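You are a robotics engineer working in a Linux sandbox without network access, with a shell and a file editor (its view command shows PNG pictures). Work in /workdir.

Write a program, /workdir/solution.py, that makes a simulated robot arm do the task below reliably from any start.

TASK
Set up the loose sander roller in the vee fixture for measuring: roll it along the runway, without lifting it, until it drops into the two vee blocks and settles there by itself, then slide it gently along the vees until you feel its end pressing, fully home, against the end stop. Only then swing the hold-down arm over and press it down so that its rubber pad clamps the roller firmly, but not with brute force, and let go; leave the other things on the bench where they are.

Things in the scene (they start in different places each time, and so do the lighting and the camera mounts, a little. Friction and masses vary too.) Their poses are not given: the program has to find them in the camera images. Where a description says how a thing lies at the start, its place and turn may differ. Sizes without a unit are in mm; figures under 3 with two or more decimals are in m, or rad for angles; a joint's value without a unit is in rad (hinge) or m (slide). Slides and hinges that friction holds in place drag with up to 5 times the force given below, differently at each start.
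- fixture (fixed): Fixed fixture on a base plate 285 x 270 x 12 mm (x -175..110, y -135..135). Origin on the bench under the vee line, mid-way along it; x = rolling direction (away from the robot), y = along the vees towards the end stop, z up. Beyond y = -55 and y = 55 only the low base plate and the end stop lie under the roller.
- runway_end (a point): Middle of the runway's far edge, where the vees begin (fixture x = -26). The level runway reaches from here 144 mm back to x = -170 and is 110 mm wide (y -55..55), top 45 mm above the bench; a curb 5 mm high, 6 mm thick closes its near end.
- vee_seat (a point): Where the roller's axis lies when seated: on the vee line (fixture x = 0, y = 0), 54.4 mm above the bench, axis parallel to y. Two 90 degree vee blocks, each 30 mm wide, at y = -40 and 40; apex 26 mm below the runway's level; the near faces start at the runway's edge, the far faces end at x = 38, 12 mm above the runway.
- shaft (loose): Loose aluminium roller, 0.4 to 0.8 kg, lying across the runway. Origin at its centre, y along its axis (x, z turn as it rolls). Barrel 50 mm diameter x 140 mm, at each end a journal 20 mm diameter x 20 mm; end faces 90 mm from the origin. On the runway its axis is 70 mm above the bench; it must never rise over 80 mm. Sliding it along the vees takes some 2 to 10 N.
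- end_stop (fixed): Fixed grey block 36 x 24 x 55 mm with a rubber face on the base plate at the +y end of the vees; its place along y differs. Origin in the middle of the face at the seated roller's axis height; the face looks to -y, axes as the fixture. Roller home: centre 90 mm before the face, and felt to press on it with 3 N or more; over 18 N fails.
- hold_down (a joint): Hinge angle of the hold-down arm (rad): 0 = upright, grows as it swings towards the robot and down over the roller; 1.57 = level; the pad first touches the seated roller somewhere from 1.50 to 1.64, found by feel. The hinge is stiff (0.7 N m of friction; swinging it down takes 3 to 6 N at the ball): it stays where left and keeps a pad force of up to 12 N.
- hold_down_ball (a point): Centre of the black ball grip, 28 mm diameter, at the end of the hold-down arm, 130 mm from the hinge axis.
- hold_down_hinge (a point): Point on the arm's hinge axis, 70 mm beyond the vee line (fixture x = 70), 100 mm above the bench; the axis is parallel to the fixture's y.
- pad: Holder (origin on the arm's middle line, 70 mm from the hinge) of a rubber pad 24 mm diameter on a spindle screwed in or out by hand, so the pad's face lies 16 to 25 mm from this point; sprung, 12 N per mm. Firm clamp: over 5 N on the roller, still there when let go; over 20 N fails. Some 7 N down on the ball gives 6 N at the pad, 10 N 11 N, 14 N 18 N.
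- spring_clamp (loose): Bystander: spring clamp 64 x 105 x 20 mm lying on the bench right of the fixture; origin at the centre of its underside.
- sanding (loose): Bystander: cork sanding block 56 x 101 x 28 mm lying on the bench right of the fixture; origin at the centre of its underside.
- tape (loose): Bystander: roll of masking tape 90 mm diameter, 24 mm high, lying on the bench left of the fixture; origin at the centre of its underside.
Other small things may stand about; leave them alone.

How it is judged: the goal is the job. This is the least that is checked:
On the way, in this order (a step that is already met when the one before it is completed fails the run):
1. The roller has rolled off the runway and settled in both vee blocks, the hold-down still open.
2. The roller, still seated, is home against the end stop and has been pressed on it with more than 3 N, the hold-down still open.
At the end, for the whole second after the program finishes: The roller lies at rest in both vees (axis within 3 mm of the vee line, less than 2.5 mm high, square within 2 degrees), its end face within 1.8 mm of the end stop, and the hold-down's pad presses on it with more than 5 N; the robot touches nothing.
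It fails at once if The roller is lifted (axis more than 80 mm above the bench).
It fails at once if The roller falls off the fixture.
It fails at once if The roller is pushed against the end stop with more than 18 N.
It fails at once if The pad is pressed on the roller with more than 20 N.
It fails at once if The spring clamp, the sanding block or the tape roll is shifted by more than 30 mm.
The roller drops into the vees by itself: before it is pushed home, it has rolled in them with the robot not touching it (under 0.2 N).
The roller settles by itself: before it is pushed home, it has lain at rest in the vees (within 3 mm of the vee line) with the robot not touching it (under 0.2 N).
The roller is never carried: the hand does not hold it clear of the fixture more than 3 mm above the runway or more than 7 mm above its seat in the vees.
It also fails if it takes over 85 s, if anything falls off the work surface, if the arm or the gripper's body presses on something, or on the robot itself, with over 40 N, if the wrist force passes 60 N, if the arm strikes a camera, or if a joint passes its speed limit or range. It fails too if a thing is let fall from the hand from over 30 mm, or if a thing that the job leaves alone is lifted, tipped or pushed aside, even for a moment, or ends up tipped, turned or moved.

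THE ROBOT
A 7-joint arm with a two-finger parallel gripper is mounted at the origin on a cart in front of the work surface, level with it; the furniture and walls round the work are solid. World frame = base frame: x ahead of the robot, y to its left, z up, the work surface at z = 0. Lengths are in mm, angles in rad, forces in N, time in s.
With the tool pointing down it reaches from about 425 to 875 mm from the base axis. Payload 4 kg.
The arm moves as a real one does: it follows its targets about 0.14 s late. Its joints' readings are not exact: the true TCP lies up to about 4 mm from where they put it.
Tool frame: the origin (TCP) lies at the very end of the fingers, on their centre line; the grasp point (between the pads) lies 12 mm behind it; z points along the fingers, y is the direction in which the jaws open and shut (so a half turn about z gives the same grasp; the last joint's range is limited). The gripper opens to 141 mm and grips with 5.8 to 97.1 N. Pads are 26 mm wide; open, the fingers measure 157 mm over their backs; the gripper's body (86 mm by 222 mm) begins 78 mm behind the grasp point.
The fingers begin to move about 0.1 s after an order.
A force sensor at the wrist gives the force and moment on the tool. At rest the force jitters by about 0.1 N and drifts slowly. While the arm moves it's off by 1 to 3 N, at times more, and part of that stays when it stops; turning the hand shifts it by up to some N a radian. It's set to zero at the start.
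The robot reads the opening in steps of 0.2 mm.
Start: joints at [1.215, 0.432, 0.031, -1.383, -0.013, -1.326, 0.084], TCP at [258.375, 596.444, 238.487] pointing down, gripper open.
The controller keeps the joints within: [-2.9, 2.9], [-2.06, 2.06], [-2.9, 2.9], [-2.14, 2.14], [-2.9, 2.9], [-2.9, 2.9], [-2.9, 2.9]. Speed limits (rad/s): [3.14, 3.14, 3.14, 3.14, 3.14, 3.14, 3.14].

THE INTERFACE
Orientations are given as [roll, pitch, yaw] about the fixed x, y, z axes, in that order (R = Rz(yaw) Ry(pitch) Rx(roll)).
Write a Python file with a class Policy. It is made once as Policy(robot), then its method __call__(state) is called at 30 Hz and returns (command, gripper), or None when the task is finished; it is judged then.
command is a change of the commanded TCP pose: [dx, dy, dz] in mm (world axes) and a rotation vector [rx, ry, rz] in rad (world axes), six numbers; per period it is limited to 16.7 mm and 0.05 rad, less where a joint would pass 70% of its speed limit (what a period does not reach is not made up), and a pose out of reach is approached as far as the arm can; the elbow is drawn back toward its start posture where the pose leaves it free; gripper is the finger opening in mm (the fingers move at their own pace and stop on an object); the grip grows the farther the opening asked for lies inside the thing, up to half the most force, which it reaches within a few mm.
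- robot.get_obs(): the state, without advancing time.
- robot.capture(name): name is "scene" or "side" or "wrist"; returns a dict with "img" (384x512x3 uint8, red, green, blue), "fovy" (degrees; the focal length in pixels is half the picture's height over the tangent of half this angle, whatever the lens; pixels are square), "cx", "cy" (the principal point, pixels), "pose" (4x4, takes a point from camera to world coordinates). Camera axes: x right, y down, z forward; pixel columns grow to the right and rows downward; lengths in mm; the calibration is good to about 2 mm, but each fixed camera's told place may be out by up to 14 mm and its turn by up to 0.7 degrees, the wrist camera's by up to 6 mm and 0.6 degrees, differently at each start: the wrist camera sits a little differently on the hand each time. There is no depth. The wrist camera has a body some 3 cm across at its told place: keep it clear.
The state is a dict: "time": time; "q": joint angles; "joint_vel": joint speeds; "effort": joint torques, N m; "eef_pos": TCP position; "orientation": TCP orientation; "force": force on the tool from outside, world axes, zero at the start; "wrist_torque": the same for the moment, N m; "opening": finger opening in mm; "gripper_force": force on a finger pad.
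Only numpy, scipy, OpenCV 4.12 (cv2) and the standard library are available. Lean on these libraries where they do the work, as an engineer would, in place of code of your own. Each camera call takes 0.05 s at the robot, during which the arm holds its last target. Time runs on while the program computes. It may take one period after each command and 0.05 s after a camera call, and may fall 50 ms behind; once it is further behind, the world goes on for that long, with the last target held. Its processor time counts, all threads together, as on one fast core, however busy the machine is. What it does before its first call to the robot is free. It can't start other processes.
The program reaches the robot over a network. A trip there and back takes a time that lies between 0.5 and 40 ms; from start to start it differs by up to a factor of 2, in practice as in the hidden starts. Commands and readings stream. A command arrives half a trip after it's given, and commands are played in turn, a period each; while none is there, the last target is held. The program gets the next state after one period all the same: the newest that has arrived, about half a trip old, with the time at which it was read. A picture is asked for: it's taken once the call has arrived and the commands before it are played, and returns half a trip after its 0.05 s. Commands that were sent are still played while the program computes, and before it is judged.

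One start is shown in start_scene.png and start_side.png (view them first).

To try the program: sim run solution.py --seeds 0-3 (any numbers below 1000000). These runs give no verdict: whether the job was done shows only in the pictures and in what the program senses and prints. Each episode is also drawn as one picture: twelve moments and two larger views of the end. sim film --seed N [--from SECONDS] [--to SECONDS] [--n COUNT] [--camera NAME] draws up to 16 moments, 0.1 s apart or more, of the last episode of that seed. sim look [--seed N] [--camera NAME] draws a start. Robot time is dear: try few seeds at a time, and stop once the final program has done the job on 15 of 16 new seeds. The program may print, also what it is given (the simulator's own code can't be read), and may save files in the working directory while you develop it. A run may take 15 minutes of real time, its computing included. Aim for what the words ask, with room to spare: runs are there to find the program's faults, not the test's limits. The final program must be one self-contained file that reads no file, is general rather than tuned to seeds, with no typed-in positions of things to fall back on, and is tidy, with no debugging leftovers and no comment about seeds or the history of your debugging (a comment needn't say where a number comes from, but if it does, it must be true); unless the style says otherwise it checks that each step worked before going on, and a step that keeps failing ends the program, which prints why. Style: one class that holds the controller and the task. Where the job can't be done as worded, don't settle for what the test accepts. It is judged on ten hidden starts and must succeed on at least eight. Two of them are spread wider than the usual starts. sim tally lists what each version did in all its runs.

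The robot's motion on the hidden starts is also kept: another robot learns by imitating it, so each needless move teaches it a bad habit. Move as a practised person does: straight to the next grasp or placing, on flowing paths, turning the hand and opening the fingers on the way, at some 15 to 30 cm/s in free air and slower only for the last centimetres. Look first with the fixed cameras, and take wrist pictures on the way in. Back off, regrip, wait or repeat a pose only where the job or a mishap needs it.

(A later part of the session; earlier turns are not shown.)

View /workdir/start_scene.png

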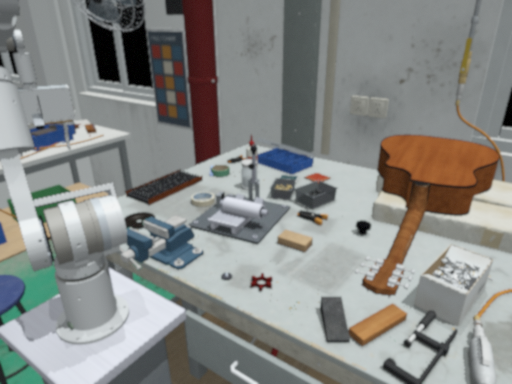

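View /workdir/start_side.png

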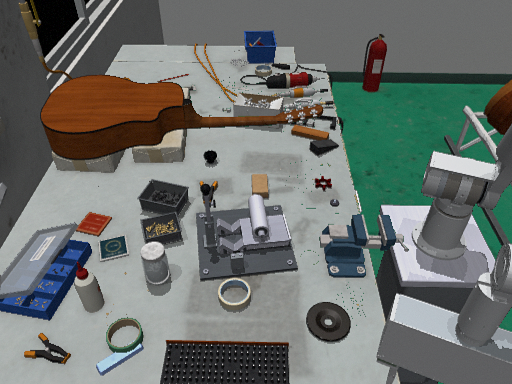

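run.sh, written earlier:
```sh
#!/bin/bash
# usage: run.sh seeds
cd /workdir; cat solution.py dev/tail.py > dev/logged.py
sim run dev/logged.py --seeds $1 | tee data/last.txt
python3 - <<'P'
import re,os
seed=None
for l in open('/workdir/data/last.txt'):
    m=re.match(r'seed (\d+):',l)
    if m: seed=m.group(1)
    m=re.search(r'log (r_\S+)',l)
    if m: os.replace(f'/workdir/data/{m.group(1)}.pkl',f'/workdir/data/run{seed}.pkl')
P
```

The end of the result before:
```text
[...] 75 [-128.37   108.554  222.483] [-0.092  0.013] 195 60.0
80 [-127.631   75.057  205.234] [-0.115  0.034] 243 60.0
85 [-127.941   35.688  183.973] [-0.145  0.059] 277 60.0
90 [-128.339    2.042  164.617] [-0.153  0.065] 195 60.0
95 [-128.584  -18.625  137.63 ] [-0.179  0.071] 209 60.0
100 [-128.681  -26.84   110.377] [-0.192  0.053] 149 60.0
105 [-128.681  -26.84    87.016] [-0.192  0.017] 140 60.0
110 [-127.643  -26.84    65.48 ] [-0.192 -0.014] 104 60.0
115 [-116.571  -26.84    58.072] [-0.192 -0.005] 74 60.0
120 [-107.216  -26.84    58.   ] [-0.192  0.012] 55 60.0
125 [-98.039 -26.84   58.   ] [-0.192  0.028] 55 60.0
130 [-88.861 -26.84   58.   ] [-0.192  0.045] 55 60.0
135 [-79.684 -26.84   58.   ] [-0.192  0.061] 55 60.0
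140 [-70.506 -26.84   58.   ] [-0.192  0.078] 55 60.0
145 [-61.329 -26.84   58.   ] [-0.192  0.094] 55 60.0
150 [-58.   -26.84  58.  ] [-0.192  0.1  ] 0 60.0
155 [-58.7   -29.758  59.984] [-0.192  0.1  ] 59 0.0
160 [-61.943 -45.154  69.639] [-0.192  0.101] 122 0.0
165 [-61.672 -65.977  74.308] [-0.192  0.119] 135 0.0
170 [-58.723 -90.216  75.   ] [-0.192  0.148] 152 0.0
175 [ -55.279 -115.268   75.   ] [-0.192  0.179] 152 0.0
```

```bash
cd /workdir; dev/run.sh 0
cat > dev/show.py <<'E'
import sys,pickle;sys.path.insert(0,'.')
import numpy as np, solution as S
np.set_printoptions(precision=2,suppress=True,linewidth=220,floatmode='fixed')
log,pics,notes,mount=pickle.load(open(f'data/run{sys.argv[1]}.pkl','rb'))
t0,t1,k=float(sys.argv[2]),float(sys.argv[3]),int(sys.argv[4])
for l in log[::k]:
    if t0<=l['time']<=t1:
        Ti=np.linalg.inv(l['fix']);c=S.apply(Ti,l['pose'][:3]);m=S.apply(Ti,l['eef_pos'])
        print('%.2f'%l['time'],l['ph'][:10].ljust(10),m,'e',m-c,'F',Ti[:3,:3]@l['force'],'M',Ti[:3,:3]@l['wrist_torque'],'%.1f %.1f q3 %.2f q4 %.2f'%(l['opening'],l['gripper_force'],l['q'][2],l['q'][3]))
E
python3 dev/show.py 0 2.5 100 4
```

```text
seed 0: ran (26.52 s)
  peaks (forces smoothed over 0.04 s; joint_speed as a share of its limit): {'wrist_N': 12.78, 'joint_speed': 0.21}
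  printed:
    0.00 survey [556.678 -74.797   0.   ] [-79.36  -31.      0.046] 0.616 -0.152 2.133
    0.00 fingers [-5.256  1.956 -1.472] 0.742
    2.97 refine [557.972 -85.212  -2.993] [-78.56  -26.2     0.056] 1.063 99.84 1.413
    6.18 seated [ -0.8   -21.      0.008] 0.607
    7.19 zero -0.597 -119.0 -88.16
    9.36 drag 1.951 8.951
    14.06 home [ -0.729 -89.39   45.237] 8.33
    15.72 ball -0.153 0.66 1.506
    17.07 grip 26.904 35.176 [0.174 0.139 4.413]
    23.80 clamp 1.549 13.103 12.549 [-4.158  1.705 -9.252]
    log r_1799217950_1329
seed 0 drawn, picture: /workdir/pics/film_6_0.png
1 run
2.53 approach/g [-135.73  129.28  232.85] e [-7.18 18.90  7.70] F [-0.76 -1.85 -0.07] M [-0.10 -0.03 -0.01] 134.8 0.0 q3 -0.40 q4 -1.81
2.67 approach/g [-128.01  116.20  229.27] e [-0.38 31.32 16.83] F [2.74 0.38 0.60] M [ 0.05 -0.21 -0.01] 117.1 0.0 q3 -0.40 q4 -1.82
2.80 approach/g [-128.13   97.89  216.67] e [-0.48 42.33 19.76] F [ 1.08  1.87 -0.95] M [0.19 0.07 0.00] 98.2 0.0 q3 -0.41 q4 -1.85
2.93 approach/g [-127.94   69.49  202.18] e [ 0.19 46.24 22.77] F [1.38 0.55 0.46] M [ 0.01 -0.00 -0.01] 79.3 0.0 q3 -0.43 q4 -1.90
3.15 roll/glide [-132.95   30.28  183.63] e [-1.33 23.83 16.42] F [ 0.31 -4.98  0.91] M [-0.49  0.12 -0.08] 60.4 0.0 q3 -0.46 q4 -1.96
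3.28 roll/glide [-131.66   19.21  173.58] e [-1.48 30.49 27.50] F [1.77 1.15 0.20] M [0.18 0.05 0.00] 59.9 0.0 q3 -0.47 q4 -1.98
3.42 roll/glide [-130.40   -3.93  155.83] e [-1.66 20.15 31.19] F [-0.24 -1.51  1.01] M [-0.05  0.07 -0.00] 59.9 0.0 q3 -0.48 q4 -2.01
3.55 roll/glide [-129.46  -19.24  134.45] e [-0.96  6.96 30.09] F [ 1.21 -2.17 -0.93] M [-0.10  0.11 -0.01] 59.9 0.0 q3 -0.49 q4 -2.03
3.68 roll/glide [-129.07  -26.84  113.97] e [-0.57 -0.64 28.15] F [ 0.88 -1.55  0.09] M [-0.10  0.08 -0.02] 59.9 0.0 q3 -0.49 q4 -2.04
3.82 roll/glide [-129.77  -27.98   94.46] e [-1.62 -1.78 26.46] F [ 2.28 -0.65 -0.04] M [-0.04 -0.01 -0.02] 59.9 0.0 q3 -0.47 q4 -2.04
3.95 roll/glide [-131.68  -28.33   75.31] e [-10.60  -2.13  16.26] F [ 0.49 -0.40 -1.06] M [-0.04  0.01  0.00] 59.9 0.0 q3 -0.45 q4 -2.04
4.08 roll/glide [-126.40  -27.86   62.93] e [-14.16  -1.66   4.93] F [ 1.14 -1.44 -0.73] M [-0.04 -0.03 -0.02] 59.9 0.0 q3 -0.44 q4 -2.03
4.22 roll/glide [-116.96  -26.99   58.94] e [-11.99  -0.79   0.94] F [-0.04 -0.62  0.78] M [0.07 0.19 0.09] 59.9 0.3 q3 -0.43 q4 -2.02
4.35 roll/glide [-108.81  -26.60   58.28] e [-11.13  -0.40   0.28] F [-0.33 -1.48  0.28] M [-0.06  0.27 -0.01] 59.9 0.6 q3 -0.43 q4 -2.01
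4.48 roll/glide [-100.92  -26.33   58.18] e [-10.52  -0.13   0.18] F [-0.58 -0.36  0.86] M [-0.01  0.27  0.02] 59.9 0.6 q3 -0.43 q4 -2.01
4.62 roll/glide [-93.40 -26.19  58.07] e [-10.28   0.01   0.07] F [-0.59 -1.03  0.93] M [-0.02  0.29  0.01] 59.9 0.6 q3 -0.43 q4 -2.00
4.75 roll/glide [-85.81 -26.18  58.06] e [-9.96  0.02  0.06] F [ 0.14 -1.55  0.73] M [-0.02  0.19  0.01] 59.9 0.3 q3 -0.42 q4 -1.99
4.88 roll/glide [-78.12 -26.13  58.10] e [-9.56  0.07  0.10] F [ 1.23 -1.08  0.26] M [-0.01  0.07 -0.01] 59.9 0.0 q3 -0.42 q4 -1.99
5.02 roll/glide [-71.09 -26.17  58.02] e [-9.81  0.03  0.02] F [ 1.15 -1.06 -0.24] M [-0.03  0.09 -0.01] 59.9 0.0 q3 -0.42 q4 -1.98
5.15 roll/hold  [-63.99 -26.21  57.99] e [-5.99 -0.01 -0.01] F [-0.28 -1.42 -0.49] M [-0.02  0.14 -0.01] 59.9 0.1 q3 -0.42 q4 -1.98
5.28 go_round/g [-59.00 -26.20  58.04] e [-0.88  0.51 -0.30] F [ 1.48 -0.96 -0.21] M [-0.04  0.10 -0.02] 59.9 0.0 q3 -0.41 q4 -1.97
5.42 go_round/g [-58.25 -26.26  57.99] e [ 1.68  8.01 -5.50] F [ 0.78 -0.47 -0.38] M [-0.03  0.12 -0.02] 59.7 0.0 q3 -0.41 q4 -1.97
5.55 go_round/g [-59.33 -27.18  59.18] e [  2.88  21.19 -11.88] F [ 0.68 -0.32  0.08] M [-0.01  0.14 -0.02] 45.8 0.0 q3 -0.41 q4 -1.97
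5.68 go_round/g [-60.97 -39.18  66.60] e [ 0.71 26.15 -7.70] F [0.98 0.14 0.82] M [-0.01  0.14 -0.01] 27.1 0.0 q3 -0.42 q4 -1.97
5.82 go_round/g [-59.98 -57.10  73.32] e [-0.57 27.47 -1.68] F [ 1.11 -1.00  0.83] M [ 0.01  0.14 -0.00] 8.3 0.0 q3 -0.42 q4 -1.97
5.95 go_round/g [-58.08 -76.91  75.77] e [-1.42 27.70  0.77] F [ 2.16 -0.07  0.79] M [ 0.01  0.16 -0.01] 0.5 0.0 q3 -0.42 q4 -1.98
6.08 go_round/g [-56.02 -98.71  76.44] e [-2.07 25.57  1.44] F [ 0.67  0.01 -0.26] M [-0.04  0.20 -0.01] 0.5 0.0 q3 -0.42 q4 -1.99
6.29 slide_home [ -53.23 -131.16   76.57] e [-1.03  5.76  1.58] F [ 0.63 -1.86  0.29] M [ 0.02  0.19 -0.02] 0.5 0.0 q3 -0.41 q4 -1.99
6.42 slide_home [ -52.85 -135.93   76.00] e [-8.25  5.99  4.58] F [-0.17 -0.55 -0.06] M [ 0.01  0.32 -0.02] 0.5 0.0 q3 -0.41 q4 -1.99
6.56 slide_home [ -48.84 -138.65   73.87] e [-18.13   3.91   9.60] F [-1.10 -1.86  0.37] M [-0.02  0.36 -0.00] 0.5 0.0 q3 -0.40 q4 -1.99
6.69 slide_home [ -36.92 -144.23   67.83] e [-20.49  -1.47  10.95] F [ 2.36 -0.38  0.42] M [-0.01  0.25 -0.04] 0.5 0.0 q3 -0.38 q4 -1.96
6.83 slide_home [ -22.36 -143.75   60.11] e [-19.00  -2.76  10.46] F [ 1.77 -0.83  0.23] M [-0.01  0.25 -0.01] 0.5 0.0 q3 -0.37 q4 -1.94
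6.96 slide_home [  -8.45 -142.75   52.57] e [-8.45 -8.17  6.28] F [ 0.99 -2.24  0.21] M [-0.12  0.20 -0.02] 0.5 0.0 q3 -0.35 q4 -1.91
7.09 slide_home [  -1.59 -137.30   47.40] e [-1.59 -7.92  2.40] F [ 0.86 -0.42  0.28] M [-0.03  0.21 -0.01] 0.5 0.0 q3 -0.34 q4 -1.91
7.22 slide_home [   1.38 -132.04   46.47] e [ 1.38 -6.71  2.07] F [ 0.99 -0.63  0.09] M [-0.03  0.26 -0.02] 0.5 0.0 q3 -0.33 q4 -1.91
7.36 slide_home [   1.96 -126.85   45.24] e [ 1.96 -4.85  0.84] F [ 1.08 -0.80  0.35] M [-0.02  0.26 -0.03] 0.5 0.0 q3 -0.33 q4 -1.91
7.49 slide_home [   0.80 -122.05   43.50] e [ 0.80 -3.39 -0.90] F [ 0.90 -0.44  0.63] M [-0.02  0.26 -0.01] 0.5 0.0 q3 -0.33 q4 -1.91
7.62 slide_home [   0.29 -120.83   43.13] e [ 0.29 -5.49 -1.27] F [ 1.61 -0.75 -0.23] M [-0.06  0.14 -0.03] 0.5 0.1 q3 -0.32 q4 -1.92
7.76 slide_home [  -0.44 -118.26   43.31] e [-0.44 -6.26 -1.09] F [ 1.33 -1.85 -0.76] M [-0.31  0.21 -0.07] 0.5 0.6 q3 -0.32 q4 -1.92
7.89 slide_home [  -0.53 -114.15   43.70] e [-0.53 -5.48 -0.70] F [ 1.32 -1.82 -0.75] M [-0.32  0.29 -0.09] 0.5 0.6 q3 -0.32 q4 -1.92
8.03 slide_home [  -0.44 -110.34   44.02] e [-0.44 -5.00 -0.38] F [ 0.78 -2.10 -1.34] M [-0.31  0.33 -0.06] 0.5 0.6 q3 -0.31 q4 -1.93
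8.16 slide_home [  -0.31 -106.71   44.18] e [-0.31 -4.71 -0.22] F [ 0.48 -2.31 -1.00] M [-0.32  0.35 -0.09] 0.5 0.6 q3 -0.31 q4 -1.93
8.29 slide_home [  -0.19 -103.30   44.34] e [-0.19 -4.63 -0.06] F [ 0.85 -2.25 -0.96] M [-0.33  0.37 -0.09] 0.5 0.7 q3 -0.31 q4 -1.93
8.43 slide_home [ -0.09 -99.92  44.38] e [-0.09 -3.92 -0.02] F [ 0.55 -2.46 -0.75] M [-0.33  0.38 -0.08] 0.5 0.7 q3 -0.31 q4 -1.93
8.56 slide_home [ -0.04 -96.73  44.40] e [-0.04 -1.39 -0.00] F [ 0.64 -1.84 -0.74] M [-0.28  0.35 -0.07] 0.5 0.6 q3 -0.30 q4 -1.93
8.69 slide_home [ -0.00 -95.61  44.42] e [-0.00 -0.95  0.02] F [ 0.52 -2.45 -0.98] M [-0.34  0.36 -0.07] 0.5 0.7 q3 -0.30 q4 -1.93
8.82 slide_home [  0.01 -94.63  44.42] e [ 0.01 -0.63  0.02] F [ 0.52 -2.14 -1.19] M [-0.33  0.38 -0.08] 0.5 0.7 q3 -0.30 q4 -1.94
8.96 slide_home [  0.04 -93.61  44.40] e [ 0.04 -0.27 -0.00] F [ 0.43 -2.67 -0.65] M [-0.34  0.38 -0.09] 0.5 0.7 q3 -0.30 q4 -1.94
9.09 slide_home [  0.05 -92.89  44.39] e [ 0.05 -0.23 -0.01] F [ 0.09 -2.70 -0.55] M [-0.35  0.38 -0.08] 0.5 0.7 q3 -0.29 q4 -1.94
9.22 slide_home [  0.05 -92.51  44.42] e [ 0.05 -0.51  0.02] F [ 0.31 -2.71 -0.73] M [-0.35  0.38 -0.09] 0.5 0.7 q3 -0.29 q4 -1.94
9.36 slide_home [  0.06 -92.07  44.41] e [ 0.06 -0.73  0.01] F [ 0.66 -2.19 -0.61] M [-0.35  0.36 -0.09] 0.5 0.7 q3 -0.29 q4 -1.94
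9.49 slide_home [  0.04 -91.54  44.40] e [ 0.04 -0.87  0.00] F [ 0.58 -2.50 -0.77] M [-0.34  0.34 -0.09] 0.5 0.7 q3 -0.29 q4 -1.94
9.62 slide_home [  0.05 -90.92  44.42] e [ 0.05 -0.91  0.02] F [ 0.98 -2.38 -0.50] M [-0.36  0.35 -0.09] 0.5 0.7 q3 -0.28 q4 -1.94
9.76 slide_home [  0.03 -90.28  44.41] e [ 0.03 -0.91  0.01] F [ 0.88 -2.74 -0.68] M [-0.36  0.33 -0.09] 0.5 0.7 q3 -0.28 q4 -1.94
9.89 slide_home [  0.02 -89.63  44.41] e [ 0.02 -0.91  0.01] F [ 0.59 -2.78 -0.55] M [-0.35  0.31 -0.09] 0.5 0.7 q3 -0.28 q4 -1.94
10.03 slide_home [  0.03 -89.44  44.43] e [ 0.03 -1.31  0.03] F [ 0.88 -3.74 -1.12] M [-0.59  0.31 -0.14] 0.5 1.2 q3 -0.28 q4 -1.94
10.16 slide_home [  0.02 -89.40  44.48] e [ 0.02 -1.78  0.08] F [ 1.21 -4.61 -1.30] M [-0.82  0.29 -0.19] 0.5 1.8 q3 -0.28 q4 -1.94
10.29 slide_home [  0.02 -89.41  44.54] e [ 0.02 -2.23  0.14] F [ 1.59 -5.65 -1.84] M [-0.99  0.26 -0.20] 0.5 2.2 q3 -0.27 q4 -1.94
10.43 slide_home [ -0.02 -89.33  44.56] e [-0.02 -2.44  0.16] F [ 1.67 -6.91 -2.00] M [-1.28  0.27 -0.30] 0.5 2.8 q3 -0.27 q4 -1.94
10.56 slide_home [ -0.04 -89.37  44.57] e [-0.04 -2.70  0.17] F [ 1.43 -7.19 -2.06] M [-1.37  0.28 -0.34] 0.5 3.0 q3 -0.27 q4 -1.95
10.69 slide_home [ -0.10 -89.38  44.59] e [-0.10 -2.93  0.19] F [ 1.64 -7.22 -2.06] M [-1.36  0.26 -0.32] 0.5 3.0 q3 -0.27 q4 -1.95
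10.82 slide_home [ -0.10 -89.37  44.65] e [-0.10 -3.13  0.25] F [ 1.59 -7.38 -2.16] M [-1.36  0.25 -0.32] 0.5 3.0 q3 -0.27 q4 -1.95
10.96 slide_home [ -0.15 -89.36  44.66] e [-0.15 -3.33  0.26] F [ 1.65 -7.15 -2.31] M [-1.37  0.25 -0.31] 0.5 3.0 q3 -0.27 q4 -1.95
11.09 slide_home [ -0.21 -89.40  44.69] e [-0.21 -3.60  0.29] F [ 1.61 -7.11 -2.26] M [-1.36  0.25 -0.31] 0.5 3.0 q3 -0.27 q4 -1.95
11.22 slide_home [ -0.24 -89.38  44.73] e [-0.24 -3.80  0.33] F [ 1.62 -7.16 -2.33] M [-1.34  0.25 -0.33] 0.5 3.0 q3 -0.26 q4 -1.95
11.36 slide_home [ -0.31 -89.39  44.76] e [-0.31 -4.03  0.36] F [ 1.35 -7.18 -2.46] M [-1.36  0.24 -0.31] 0.5 3.0 q3 -0.26 q4 -1.95
11.49 slide_home [ -0.31 -89.38  44.82] e [-0.31 -4.23  0.42] F [ 1.38 -7.12 -2.52] M [-1.34  0.25 -0.32] 0.5 3.0 q3 -0.26 q4 -1.95
11.62 slide_home [ -0.36 -89.36  44.84] e [-0.36 -4.44  0.44] F [ 1.38 -7.09 -2.31] M [-1.33  0.25 -0.32] 0.5 3.0 q3 -0.26 q4 -1.95
11.76 slide_home [ -0.41 -89.37  44.89] e [-0.41 -4.68  0.49] F [ 1.52 -7.06 -2.40] M [-1.33  0.25 -0.32] 0.5 3.0 q3 -0.26 q4 -1.95
11.89 slide_home [ -0.47 -89.39  44.90] e [-0.47 -4.94  0.50] F [ 1.88 -7.11 -2.61] M [-1.33  0.24 -0.32] 0.5 2.9 q3 -0.26 q4 -1.95
12.03 slide_home [ -0.47 -89.38  44.97] e [-0.47 -5.16  0.57] F [ 1.67 -7.13 -2.68] M [-1.32  0.24 -0.30] 0.5 2.9 q3 -0.26 q4 -1.95
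12.16 slide_home [ -0.52 -89.42  45.03] e [-0.52 -5.44  0.63] F [ 1.69 -6.83 -2.62] M [-1.32  0.24 -0.33] 0.5 2.9 q3 -0.26 q4 -1.95
12.29 slide_home [ -0.58 -89.40  45.05] e [-0.58 -5.68  0.65] F [ 1.55 -6.89 -2.58] M [-1.32  0.24 -0.30] 0.5 2.9 q3 -0.25 q4 -1.95
12.43 slide_home [ -0.61 -89.43  45.09] e [-0.61 -5.96  0.69] F [ 1.56 -6.81 -2.70] M [-1.35  0.24 -0.32] 0.5 3.0 q3 -0.25 q4 -1.95
12.56 slide_home [ -0.62 -89.39  45.11] e [-0.62 -6.16  0.71] F [ 1.59 -7.27 -2.56] M [-1.41  0.23 -0.33] 0.5 3.2 q3 -0.25 q4 -1.95
12.69 slide_home [ -0.65 -89.38  45.12] e [-0.65 -6.35  0.72] F [ 1.58 -7.61 -2.56] M [-1.47  0.24 -0.36] 0.5 3.3 q3 -0.25 q4 -1.95
12.82 slide_home [ -0.66 -89.36  45.16] e [-0.66 -6.51  0.76] F [ 1.71 -7.72 -2.55] M [-1.54  0.24 -0.37] 0.5 3.4 q3 -0.25 q4 -1.95
12.96 slide_home [ -0.68 -89.38  45.17] e [-0.68 -6.68  0.77] F [ 1.78 -8.05 -2.41] M [-1.58  0.26 -0.38] 0.5 3.5 q3 -0.25 q4 -1.95
13.09 slide_home [ -0.70 -89.38  45.17] e [-0.70 -6.80  0.77] F [ 1.68 -8.16 -2.50] M [-1.62  0.24 -0.38] 0.5 3.6 q3 -0.25 q4 -1.95
13.22 slide_home [ -0.69 -89.35  45.21] e [-0.69 -6.88  0.81] F [ 1.65 -8.56 -2.44] M [-1.66  0.25 -0.38] 0.5 3.7 q3 -0.25 q4 -1.95
13.36 slide_home [ -0.72 -89.37  45.19] e [-0.72 -7.00  0.79] F [ 1.60 -8.54 -2.50] M [-1.70  0.26 -0.39] 0.5 3.8 q3 -0.25 q4 -1.95
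13.49 slide_home [ -0.74 -89.37  45.19] e [-0.74 -7.08  0.79] F [ 1.45 -8.68 -2.47] M [-1.71  0.26 -0.40] 0.5 3.9 q3 -0.24 q4 -1.95
13.62 slide_home [ -0.77 -89.37  45.20] e [-0.77 -7.16  0.80] F [ 1.55 -8.89 -2.50] M [-1.74  0.25 -0.41] 0.5 3.9 q3 -0.24 q4 -1.95
13.76 slide_home [ -0.75 -89.38  45.24] e [-0.75 -7.16  0.84] F [ 1.58 -8.92 -2.50] M [-1.75  0.26 -0.41] 0.5 3.9 q3 -0.24 q4 -1.96
13.89 slide_home [ -0.73 -89.36  45.24] e [-0.73 -7.14  0.84] F [ 1.66 -8.85 -2.58] M [-1.75  0.26 -0.40] 0.5 3.9 q3 -0.24 q4 -1.96
14.03 slide_home [ -0.75 -89.38  45.21] e [-0.75 -7.16  0.81] F [ 1.61 -8.91 -2.46] M [-1.75  0.25 -0.41] 0.5 3.9 q3 -0.24 q4 -1.96
14.16 take_ball/ [ -0.76 -89.38  45.22] e [-0.76 -1.99 -0.65] F [ 1.56 -8.57 -2.49] M [-1.69  0.27 -0.39] 0.5 3.8 q3 -0.24 q4 -1.96
14.29 take_ball/ [ -0.45 -89.42  45.29] e [-0.07  3.83 -6.21] F [ 1.31 -6.29 -2.86] M [-1.25  0.39 -0.28] 0.5 2.8 q3 -0.23 q4 -1.96
14.43 take_ball/ [ -2.58 -89.96  47.47] e [ -0.80   5.20 -18.92] F [ 0.19 -0.62 -1.15] M [ 0.00  0.33 -0.01] 0.5 0.0 q3 -0.23 q4 -1.95
14.56 take_ball/ [ -2.32 -90.80  59.41] e [  2.02   3.68 -33.09] F [ 1.51 -0.54 -1.15] M [-0.01  0.25 -0.01] 0.5 0.0 q3 -0.23 q4 -1.95
14.69 take_ball/ [ -3.80 -92.61  81.79] e [  3.36   0.74 -39.27] F [ 1.01 -1.69 -0.50] M [-0.10  0.26 -0.04] 0.5 0.0 q3 -0.24 q4 -1.93
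14.82 take_ball/ [ -5.91 -91.66 109.67] e [  3.18   0.92 -31.06] F [-0.28 -0.64  0.62] M [-0.04  0.26 -0.03] 0.7 0.0 q3 -0.25 q4 -1.91
14.96 take_ball/ [ -7.69 -90.16 133.14] e [  0.75  -0.69 -17.04] F [ 0.37 -1.12  1.57] M [-0.03  0.25 -0.01] 14.6 0.0 q3 -0.25 q4 -1.89
15.09 take_ball/ [ -8.82 -88.14 146.23] e [ -6.76 -12.30 -16.37] F [-0.30 -0.17  0.29] M [-0.02  0.27 -0.01] 33.3 0.0 q3 -0.25 q4 -1.88
15.22 take_ball/ [ -6.09 -84.59 157.98] e [-14.25 -29.89 -21.11] F [ 0.05 -2.50 -1.31] M [-0.25  0.36 -0.06] 51.7 0.0 q3 -0.25 q4 -1.85
15.36 take_ball/ [  3.94 -64.68 175.22] e [-14.64 -31.51 -20.58] F [ 1.37 -1.54 -0.63] M [-0.03  0.21 -0.01] 55.7 0.0 q3 -0.23 q4 -1.79
15.49 take_ball/ [ 14.44 -41.83 192.05] e [-13.46 -26.34 -17.37] F [ 0.43 -1.12  0.93] M [-0.03  0.15 -0.02] 55.9 0.0 q3 -0.20 q4 -1.72
15.62 take_ball/ [ 24.46 -19.82 207.19] e [-15.90 -15.18 -10.00] F [2.46 1.38 0.51] M [0.13 0.10 0.00] 55.9 0.0 q3 -0.18 q4 -1.65
15.83 take_ball/ [ 43.06  -1.12 220.20] e [-12.61  -1.97  -0.09] F [2.13 0.46 0.56] M [ 0.03 -0.01 -0.01] 55.9 0.0 q3 -0.15 q4 -1.56
15.97 take_ball/ [ 50.08   1.66 221.75] e [-20.85  -0.49   1.97] F [-1.07 -0.46 -0.66] M [-0.05  0.24 -0.01] 55.9 0.0 q3 -0.14 q4 -1.52
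16.10 take_ball/ [ 64.39   3.65 221.81] e [-19.56   2.49   4.28] F [ 1.38 -0.54  0.11] M [-0.01  0.02 -0.02] 55.9 0.0 q3 -0.12 q4 -1.48
16.23 take_ball/ [ 77.99   3.10 219.89] e [-11.85   2.44   3.42] F [ 1.23 -0.90 -0.37] M [-0.02 -0.03 -0.01] 55.9 0.0 q3 -0.11 q4 -1.43
16.37 take_ball/ [ 88.64   1.24 217.83] e [-1.20  0.58  1.35] F [ 2.07 -1.32 -0.29] M [-0.01 -0.12 -0.00] 55.9 0.0 q3 -0.10 q4 -1.40
16.50 take_ball/ [ 89.92  -2.53 217.09] e [ 0.08 -3.19  0.61] F [ 1.36 -0.60 -0.23] M [-0.02 -0.05 -0.02] 55.9 0.0 q3 -0.09 q4 -1.39
16.63 take_ball/ [ 89.90  -1.23 216.81] e [ 0.07 -1.89  0.33] F [ 0.74 -0.47 -0.37] M [-0.02 -0.00 -0.00] 53.6 0.0 q3 -0.08 q4 -1.39
16.77 take_ball/ [ 90.23   0.75 216.57] e [0.39 0.09 0.10] F [ 0.63 -0.78 -0.32] M [-0.03 -0.03 -0.01] 37.1 0.0 q3 -0.08 q4 -1.39
16.90 take_ball/ [ 90.34   0.57 216.43] e [ 0.50 -0.09 -0.04] F [1.15 1.73 1.18] M [0.59 0.04 0.01] 26.9 23.2 q3 -0.07 q4 -1.39
17.03 take_ball/ [ 90.32   0.61 216.40] e [ 0.49 -0.05 -0.08] F [ 1.03 -0.93  4.13] M [-0.03 -0.02 -0.00] 26.9 35.1 q3 -0.07 q4 -1.39
17.17 clamp      [ 90.30   0.64 216.38] e [ 3.66 -0.05 -1.22] F [ 1.04 -1.04  4.04] M [-0.07 -0.01  0.00] 26.9 35.2 q3 -0.06 q4 -1.39
17.30 clamp      [ 90.33   0.64 216.46] e [12.26 -0.06 -2.28] F [ 6.75 -0.85 -1.74] M [-0.07 -1.31  0.01] 26.9 35.2 q3 -0.06 q4 -1.39
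17.43 clamp      [ 84.93   0.61 217.18] e [19.90 -0.15 -1.40] F [ 9.19 -0.39 -4.34] M [ 0.02 -1.89  0.04] 26.9 35.2 q3 -0.06 q4 -1.41
17.57 clamp      [ 74.35   0.58 217.86] e [22.62 -0.32  0.97] F [ 9.55  0.70 -4.40] M [-0.14 -2.13  0.01] 26.9 35.2 q3 -0.06 q4 -1.44
17.70 clamp      [ 61.82   0.55 217.57] e [23.17 -0.38  3.62] F [ 8.85 -1.85 -0.87] M [-0.28 -2.10 -0.03] 26.9 35.2 q3 -0.06 q4 -1.48
17.83 clamp      [ 49.11   0.52 216.03] e [23.19 -0.33  6.05] F [ 9.56 -1.26  1.68] M [-0.25 -2.03 -0.01] 26.9 35.2 q3 -0.06 q4 -1.52
17.97 clamp      [ 36.43   0.46 213.26] e [22.83 -0.41  8.31] F [ 8.54 -0.74  4.42] M [-0.25 -1.88 -0.02] 26.9 35.2 q3 -0.06 q4 -1.56
18.10 clamp      [ 23.91   0.43 209.12] e [22.10 -0.43 10.27] F [ 7.08 -2.05  5.38] M [-0.24 -1.67 -0.02] 26.9 35.2 q3 -0.07 q4 -1.59
18.23 clamp      [ 11.74   0.38 203.77] e [21.05 -0.34 12.18] F [ 6.30 -2.67  6.12] M [-0.23 -1.44 -0.02] 26.9 35.2 q3 -0.07 q4 -1.63
18.37 clamp      [  0.01   0.31 197.09] e [19.71 -0.33 13.74] F [ 5.73 -1.58  8.66] M [-0.18 -1.20 -0.02] 26.9 35.2 q3 -0.07 q4 -1.67
18.50 clamp      [-11.00   0.29 189.25] e [18.23 -0.34 15.10] F [ 4.18 -1.53  7.70] M [-0.11 -0.99 -0.02] 26.9 35.2 q3 -0.07 q4 -1.71
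18.63 clamp      [-21.13   0.24 180.33] e [16.63 -0.43 16.31] F [ 3.63 -0.37  7.35] M [-0.10 -0.88 -0.03] 26.9 35.2 q3 -0.08 q4 -1.74
18.77 clamp      [-30.33   0.21 170.40] e [14.77 -0.47 17.44] F [ 3.50 -1.06  8.17] M [-0.05 -0.74 -0.03] 26.9 35.2 q3 -0.08 q4 -1.77
18.90 clamp      [-38.48   0.17 159.56] e [12.80 -0.67 18.34] F [ 2.98 -0.30  7.71] M [ 0.01 -0.57 -0.01] 26.9 35.2 q3 -0.08 q4 -1.81
19.03 clamp      [-45.24   0.15 148.32] e [10.90 -0.73 19.46] F [ 2.43 -0.89  7.41] M [-0.09 -0.59 -0.01] 26.9 35.2 q3 -0.08 q4 -1.84
19.17 clamp      [-50.13   0.17 138.04] e [ 8.86 -0.67 18.96] F [ 2.16 -1.38  7.99] M [-0.12 -0.51 -0.01] 26.9 35.2 q3 -0.08 q4 -1.86
19.30 clamp      [-54.20   0.15 127.42] e [ 5.89 -0.66 12.41] F [ 1.13 -1.41  6.75] M [-0.15 -0.42 -0.01] 26.9 35.2 q3 -0.08 q4 -1.88
19.43 clamp      [-56.08   0.17 121.13] e [ 4.32 -0.59  7.13] F [ 2.00 -0.94  6.65] M [-0.14 -0.47 -0.01] 26.9 35.2 q3 -0.08 q4 -1.90
19.57 clamp      [-56.63   0.17 119.02] e [ 4.03 -0.61  6.06] F [ 2.34 -0.92  7.26] M [-0.09 -0.41 -0.00] 26.9 35.2 q3 -0.08 q4 -1.90
19.70 clamp      [-56.92   0.15 117.86] e [ 3.99 -0.69  5.92] F [ 2.01 -0.92  7.18] M [-0.08 -0.39 -0.00] 26.9 35.2 q3 -0.08 q4 -1.90
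19.83 clamp      [-57.19   0.15 116.80] e [ 3.99 -0.73  5.90] F [ 1.72 -1.05  7.17] M [-0.11 -0.40  0.00] 26.9 35.2 q3 -0.08 q4 -1.90
19.97 clamp      [-57.42   0.15 115.78] e [ 4.02 -0.73  5.92] F [ 1.97 -1.18  7.44] M [-0.12 -0.40  0.02] 26.9 35.2 q3 -0.08 q4 -1.90
20.10 clamp      [-57.64   0.13 114.75] e [ 4.01 -0.78  5.93] F [ 2.03 -0.97  7.25] M [-0.09 -0.42  0.02] 26.9 35.2 q3 -0.08 q4 -1.91
20.23 clamp      [-57.89   0.18 113.70] e [ 3.96 -0.76  5.93] F [ 1.76 -1.07  6.98] M [-0.09 -0.42  0.01] 26.9 35.2 q3 -0.08 q4 -1.91
20.37 clamp      [-58.12   0.16 112.66] e [ 3.91 -0.79  5.93] F [ 1.83 -1.44  7.32] M [-0.09 -0.39  0.01] 26.9 35.2 q3 -0.08 q4 -1.91
20.50 clamp      [-58.30   0.15 111.62] e [ 3.89 -0.80  5.94] F [ 2.09 -1.04  7.03] M [-0.07 -0.40  0.00] 26.9 35.2 q3 -0.08 q4 -1.91
20.63 clamp      [-58.51   0.12 110.54] e [ 3.80 -0.85  5.92] F [ 2.13 -0.97  6.82] M [-0.06 -0.36  0.01] 26.9 35.2 q3 -0.08 q4 -1.91
20.77 clamp      [-58.72   0.17 109.45] e [ 3.72 -0.86  5.89] F [ 1.47 -0.65  7.20] M [-0.02 -0.34  0.00] 26.9 35.2 q3 -0.08 q4 -1.91
20.90 clamp      [-58.92   0.15 108.37] e [ 3.70 -0.93  5.86] F [ 1.45 -0.76  6.97] M [-0.03 -0.31  0.02] 26.9 35.2 q3 -0.08 q4 -1.92
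21.03 clamp      [-59.07   0.15 107.31] e [ 3.71 -0.98  5.85] F [ 1.41 -0.52  7.10] M [-0.00 -0.33  0.02] 26.9 35.2 q3 -0.08 q4 -1.92
21.17 clamp      [-59.23   0.18 106.28] e [ 3.69 -1.02  5.88] F [ 1.58 -0.75  7.46] M [-0.03 -0.31  0.00] 26.9 35.2 q3 -0.08 q4 -1.92
21.30 clamp      [-59.40   0.19 105.21] e [ 3.64 -1.06  5.86] F [ 1.16 -0.32  7.15] M [-0.04 -0.31 -0.00] 26.9 35.2 q3 -0.08 q4 -1.92
21.43 clamp      [-59.56   0.15 104.13] e [ 3.61 -1.19  5.84] F [ 1.42 -0.61  7.24] M [-0.06 -0.31  0.01] 26.9 35.2 q3 -0.08 q4 -1.92
21.57 clamp      [-59.72   0.18 103.05] e [ 3.57 -1.22  5.82] F [ 1.55 -0.43  6.80] M [-0.07 -0.30  0.01] 26.9 35.2 q3 -0.08 q4 -1.92
21.70 clamp      [-59.85   0.18 101.99] e [ 3.50 -1.28  5.82] F [ 1.30 -0.94  6.87] M [-0.08 -0.29  0.00] 26.9 35.2 q3 -0.08 q4 -1.92
21.83 clamp      [-59.94   0.16 100.93] e [ 3.47 -1.39  5.81] F [ 1.61 -0.40  7.38] M [-0.05 -0.28 -0.00] 26.9 35.2 q3 -0.08 q4 -1.93
21.97 clamp      [-60.09   0.17  99.85] e [ 3.37 -1.42  5.67] F [ 1.03 -0.87  7.29] M [-0.11 -0.26  0.00] 26.9 35.2 q3 -0.08 q4 -1.93
22.10 clamp      [-60.19   0.17  98.85] e [ 3.36 -1.44  5.62] F [ 1.12 -1.25  7.53] M [-0.13 -0.24 -0.02] 26.9 35.2 q3 -0.08 q4 -1.93
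22.23 clamp      [-60.25   0.18  97.90] e [ 3.35 -1.42  5.69] F [ 0.87 -1.17  7.33] M [-0.14 -0.26 -0.01] 26.9 35.2 q3 -0.08 q4 -1.93
22.37 clamp      [-60.35   0.14  96.91] e [ 3.30 -1.49  5.69] F [ 1.03 -0.55  7.31] M [-0.11 -0.23  0.01] 26.9 35.2 q3 -0.08 q4 -1.93
22.50 clamp      [-60.41   0.16  95.90] e [ 3.28 -1.51  5.68] F [ 1.10 -1.04  7.29] M [-0.11 -0.26  0.00] 26.9 35.2 q3 -0.08 q4 -1.93
22.63 clamp      [-60.48   0.15  94.89] e [ 3.24 -1.52  5.66] F [ 0.96 -1.43  7.00] M [-0.12 -0.22  0.01] 26.9 35.2 q3 -0.08 q4 -1.93
22.77 clamp      [-60.54   0.15  93.88] e [ 3.19 -1.51  5.67] F [ 1.02 -1.24  7.32] M [-0.11 -0.22  0.01] 26.9 35.2 q3 -0.08 q4 -1.93
22.90 clamp      [-60.58   0.14  92.85] e [ 3.13 -1.56  5.65] F [ 0.97 -0.82  7.23] M [-0.13 -0.20  0.00] 26.9 35.2 q3 -0.08 q4 -1.93
23.03 clamp      [-60.64   0.18  91.95] e [ 3.12 -1.51  5.66] F [ 0.27 -1.39  9.04] M [-0.13 -0.09 -0.01] 26.9 35.2 q3 -0.08 q4 -1.94
23.17 clamp      [-60.68   0.18  91.31] e [ 3.16 -1.49  5.54] F [ 0.34 -1.13 10.62] M [-0.10 -0.08 -0.01] 26.9 35.2 q3 -0.08 q4 -1.94
23.30 clamp      [-60.68   0.16  90.95] e [ 3.29 -1.52  5.46] F [ 0.24 -0.91 12.00] M [-0.10 -0.08 -0.01] 26.9 35.2 q3 -0.08 q4 -1.94
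23.43 clamp/hold [-60.70   0.18  90.73] e [ 3.32 -1.52  5.32] F [ 0.23 -0.86 12.64] M [-0.08 -0.08  0.01] 26.9 35.2 q3 -0.08 q4 -1.94
23.57 clamp/hold [-60.69   0.17  90.66] e [ 3.33 -1.52  5.25] F [ 0.36 -0.88 12.77] M [-0.07 -0.09 -0.02] 26.9 35.2 q3 -0.08 q4 -1.94
23.70 clamp/hold [-60.74   0.17  90.62] e [ 3.28 -1.53  5.21] F [ 0.29 -0.98 12.99] M [-0.07 -0.08  0.01] 26.9 35.2 q3 -0.08 q4 -1.94
23.83 let_go/hol [-60.71   0.15  90.65] e [ 3.30 -1.55  5.24] F [ 0.27 -1.05 12.86] M [-0.07 -0.08  0.01] 26.9 35.2 q3 -0.08 q4 -1.94
23.97 let_go/hol [-60.71   0.35  89.98] e [ 3.31 -1.34  4.56] F [ 2.24 -0.94  0.07] M [-0.02 -0.12 -0.02] 29.3 0.0 q3 -0.08 q4 -1.94
24.10 let_go/hol [-64.74   0.72  87.47] e [-0.73 -0.98  2.06] F [ 0.29 -0.57 -0.16] M [-0.04  0.05 -0.03] 45.5 0.0 q3 -0.08 q4 -1.94
24.23 let_go/gli [-64.42   1.50  86.33] e [-0.19 -0.19 -0.59] F [ 1.42 -0.66  0.03] M [-0.02 -0.02 -0.01] 55.2 0.0 q3 -0.08 q4 -1.94
24.37 let_go/gli [-64.38   2.07  86.07] e [  1.53   0.37 -12.52] F [ 1.30 -0.83  0.42] M [-0.05 -0.05 -0.03] 55.9 0.0 q3 -0.08 q4 -1.94
24.50 let_go/gli [-67.43   1.97  90.47] e [  1.59   0.27 -29.94] F [ 0.66 -1.48 -1.79] M [-0.02 -0.01 -0.02] 55.9 0.0 q3 -0.09 q4 -1.94
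24.63 let_go/gli [-71.03   2.06 109.28] e [  1.11   0.36 -32.95] F [ 0.73 -0.33 -0.38] M [-0.03 -0.03 -0.01] 55.9 0.0 q3 -0.09 q4 -1.93
24.77 let_go/gli [-72.35   2.31 131.57] e [  1.46   0.62 -22.34] F [ 0.26 -1.39  0.13] M [-0.03 -0.02 -0.01] 55.9 0.0 q3 -0.09 q4 -1.91
24.90 let_go/hol [-74.29   2.61 147.60] e [-0.27  0.91 -7.82] F [ 0.55 -0.54  0.76] M [-0.05 -0.02 -0.00] 55.9 0.0 q3 -0.09 q4 -1.89
25.03 let_go/hol [-75.04   3.60 153.53] e [-1.02  1.90 -1.88] F [ 1.20 -0.77 -0.37] M [-0.04 -0.02 -0.01] 55.9 0.0 q3 -0.09 q4 -1.89
```

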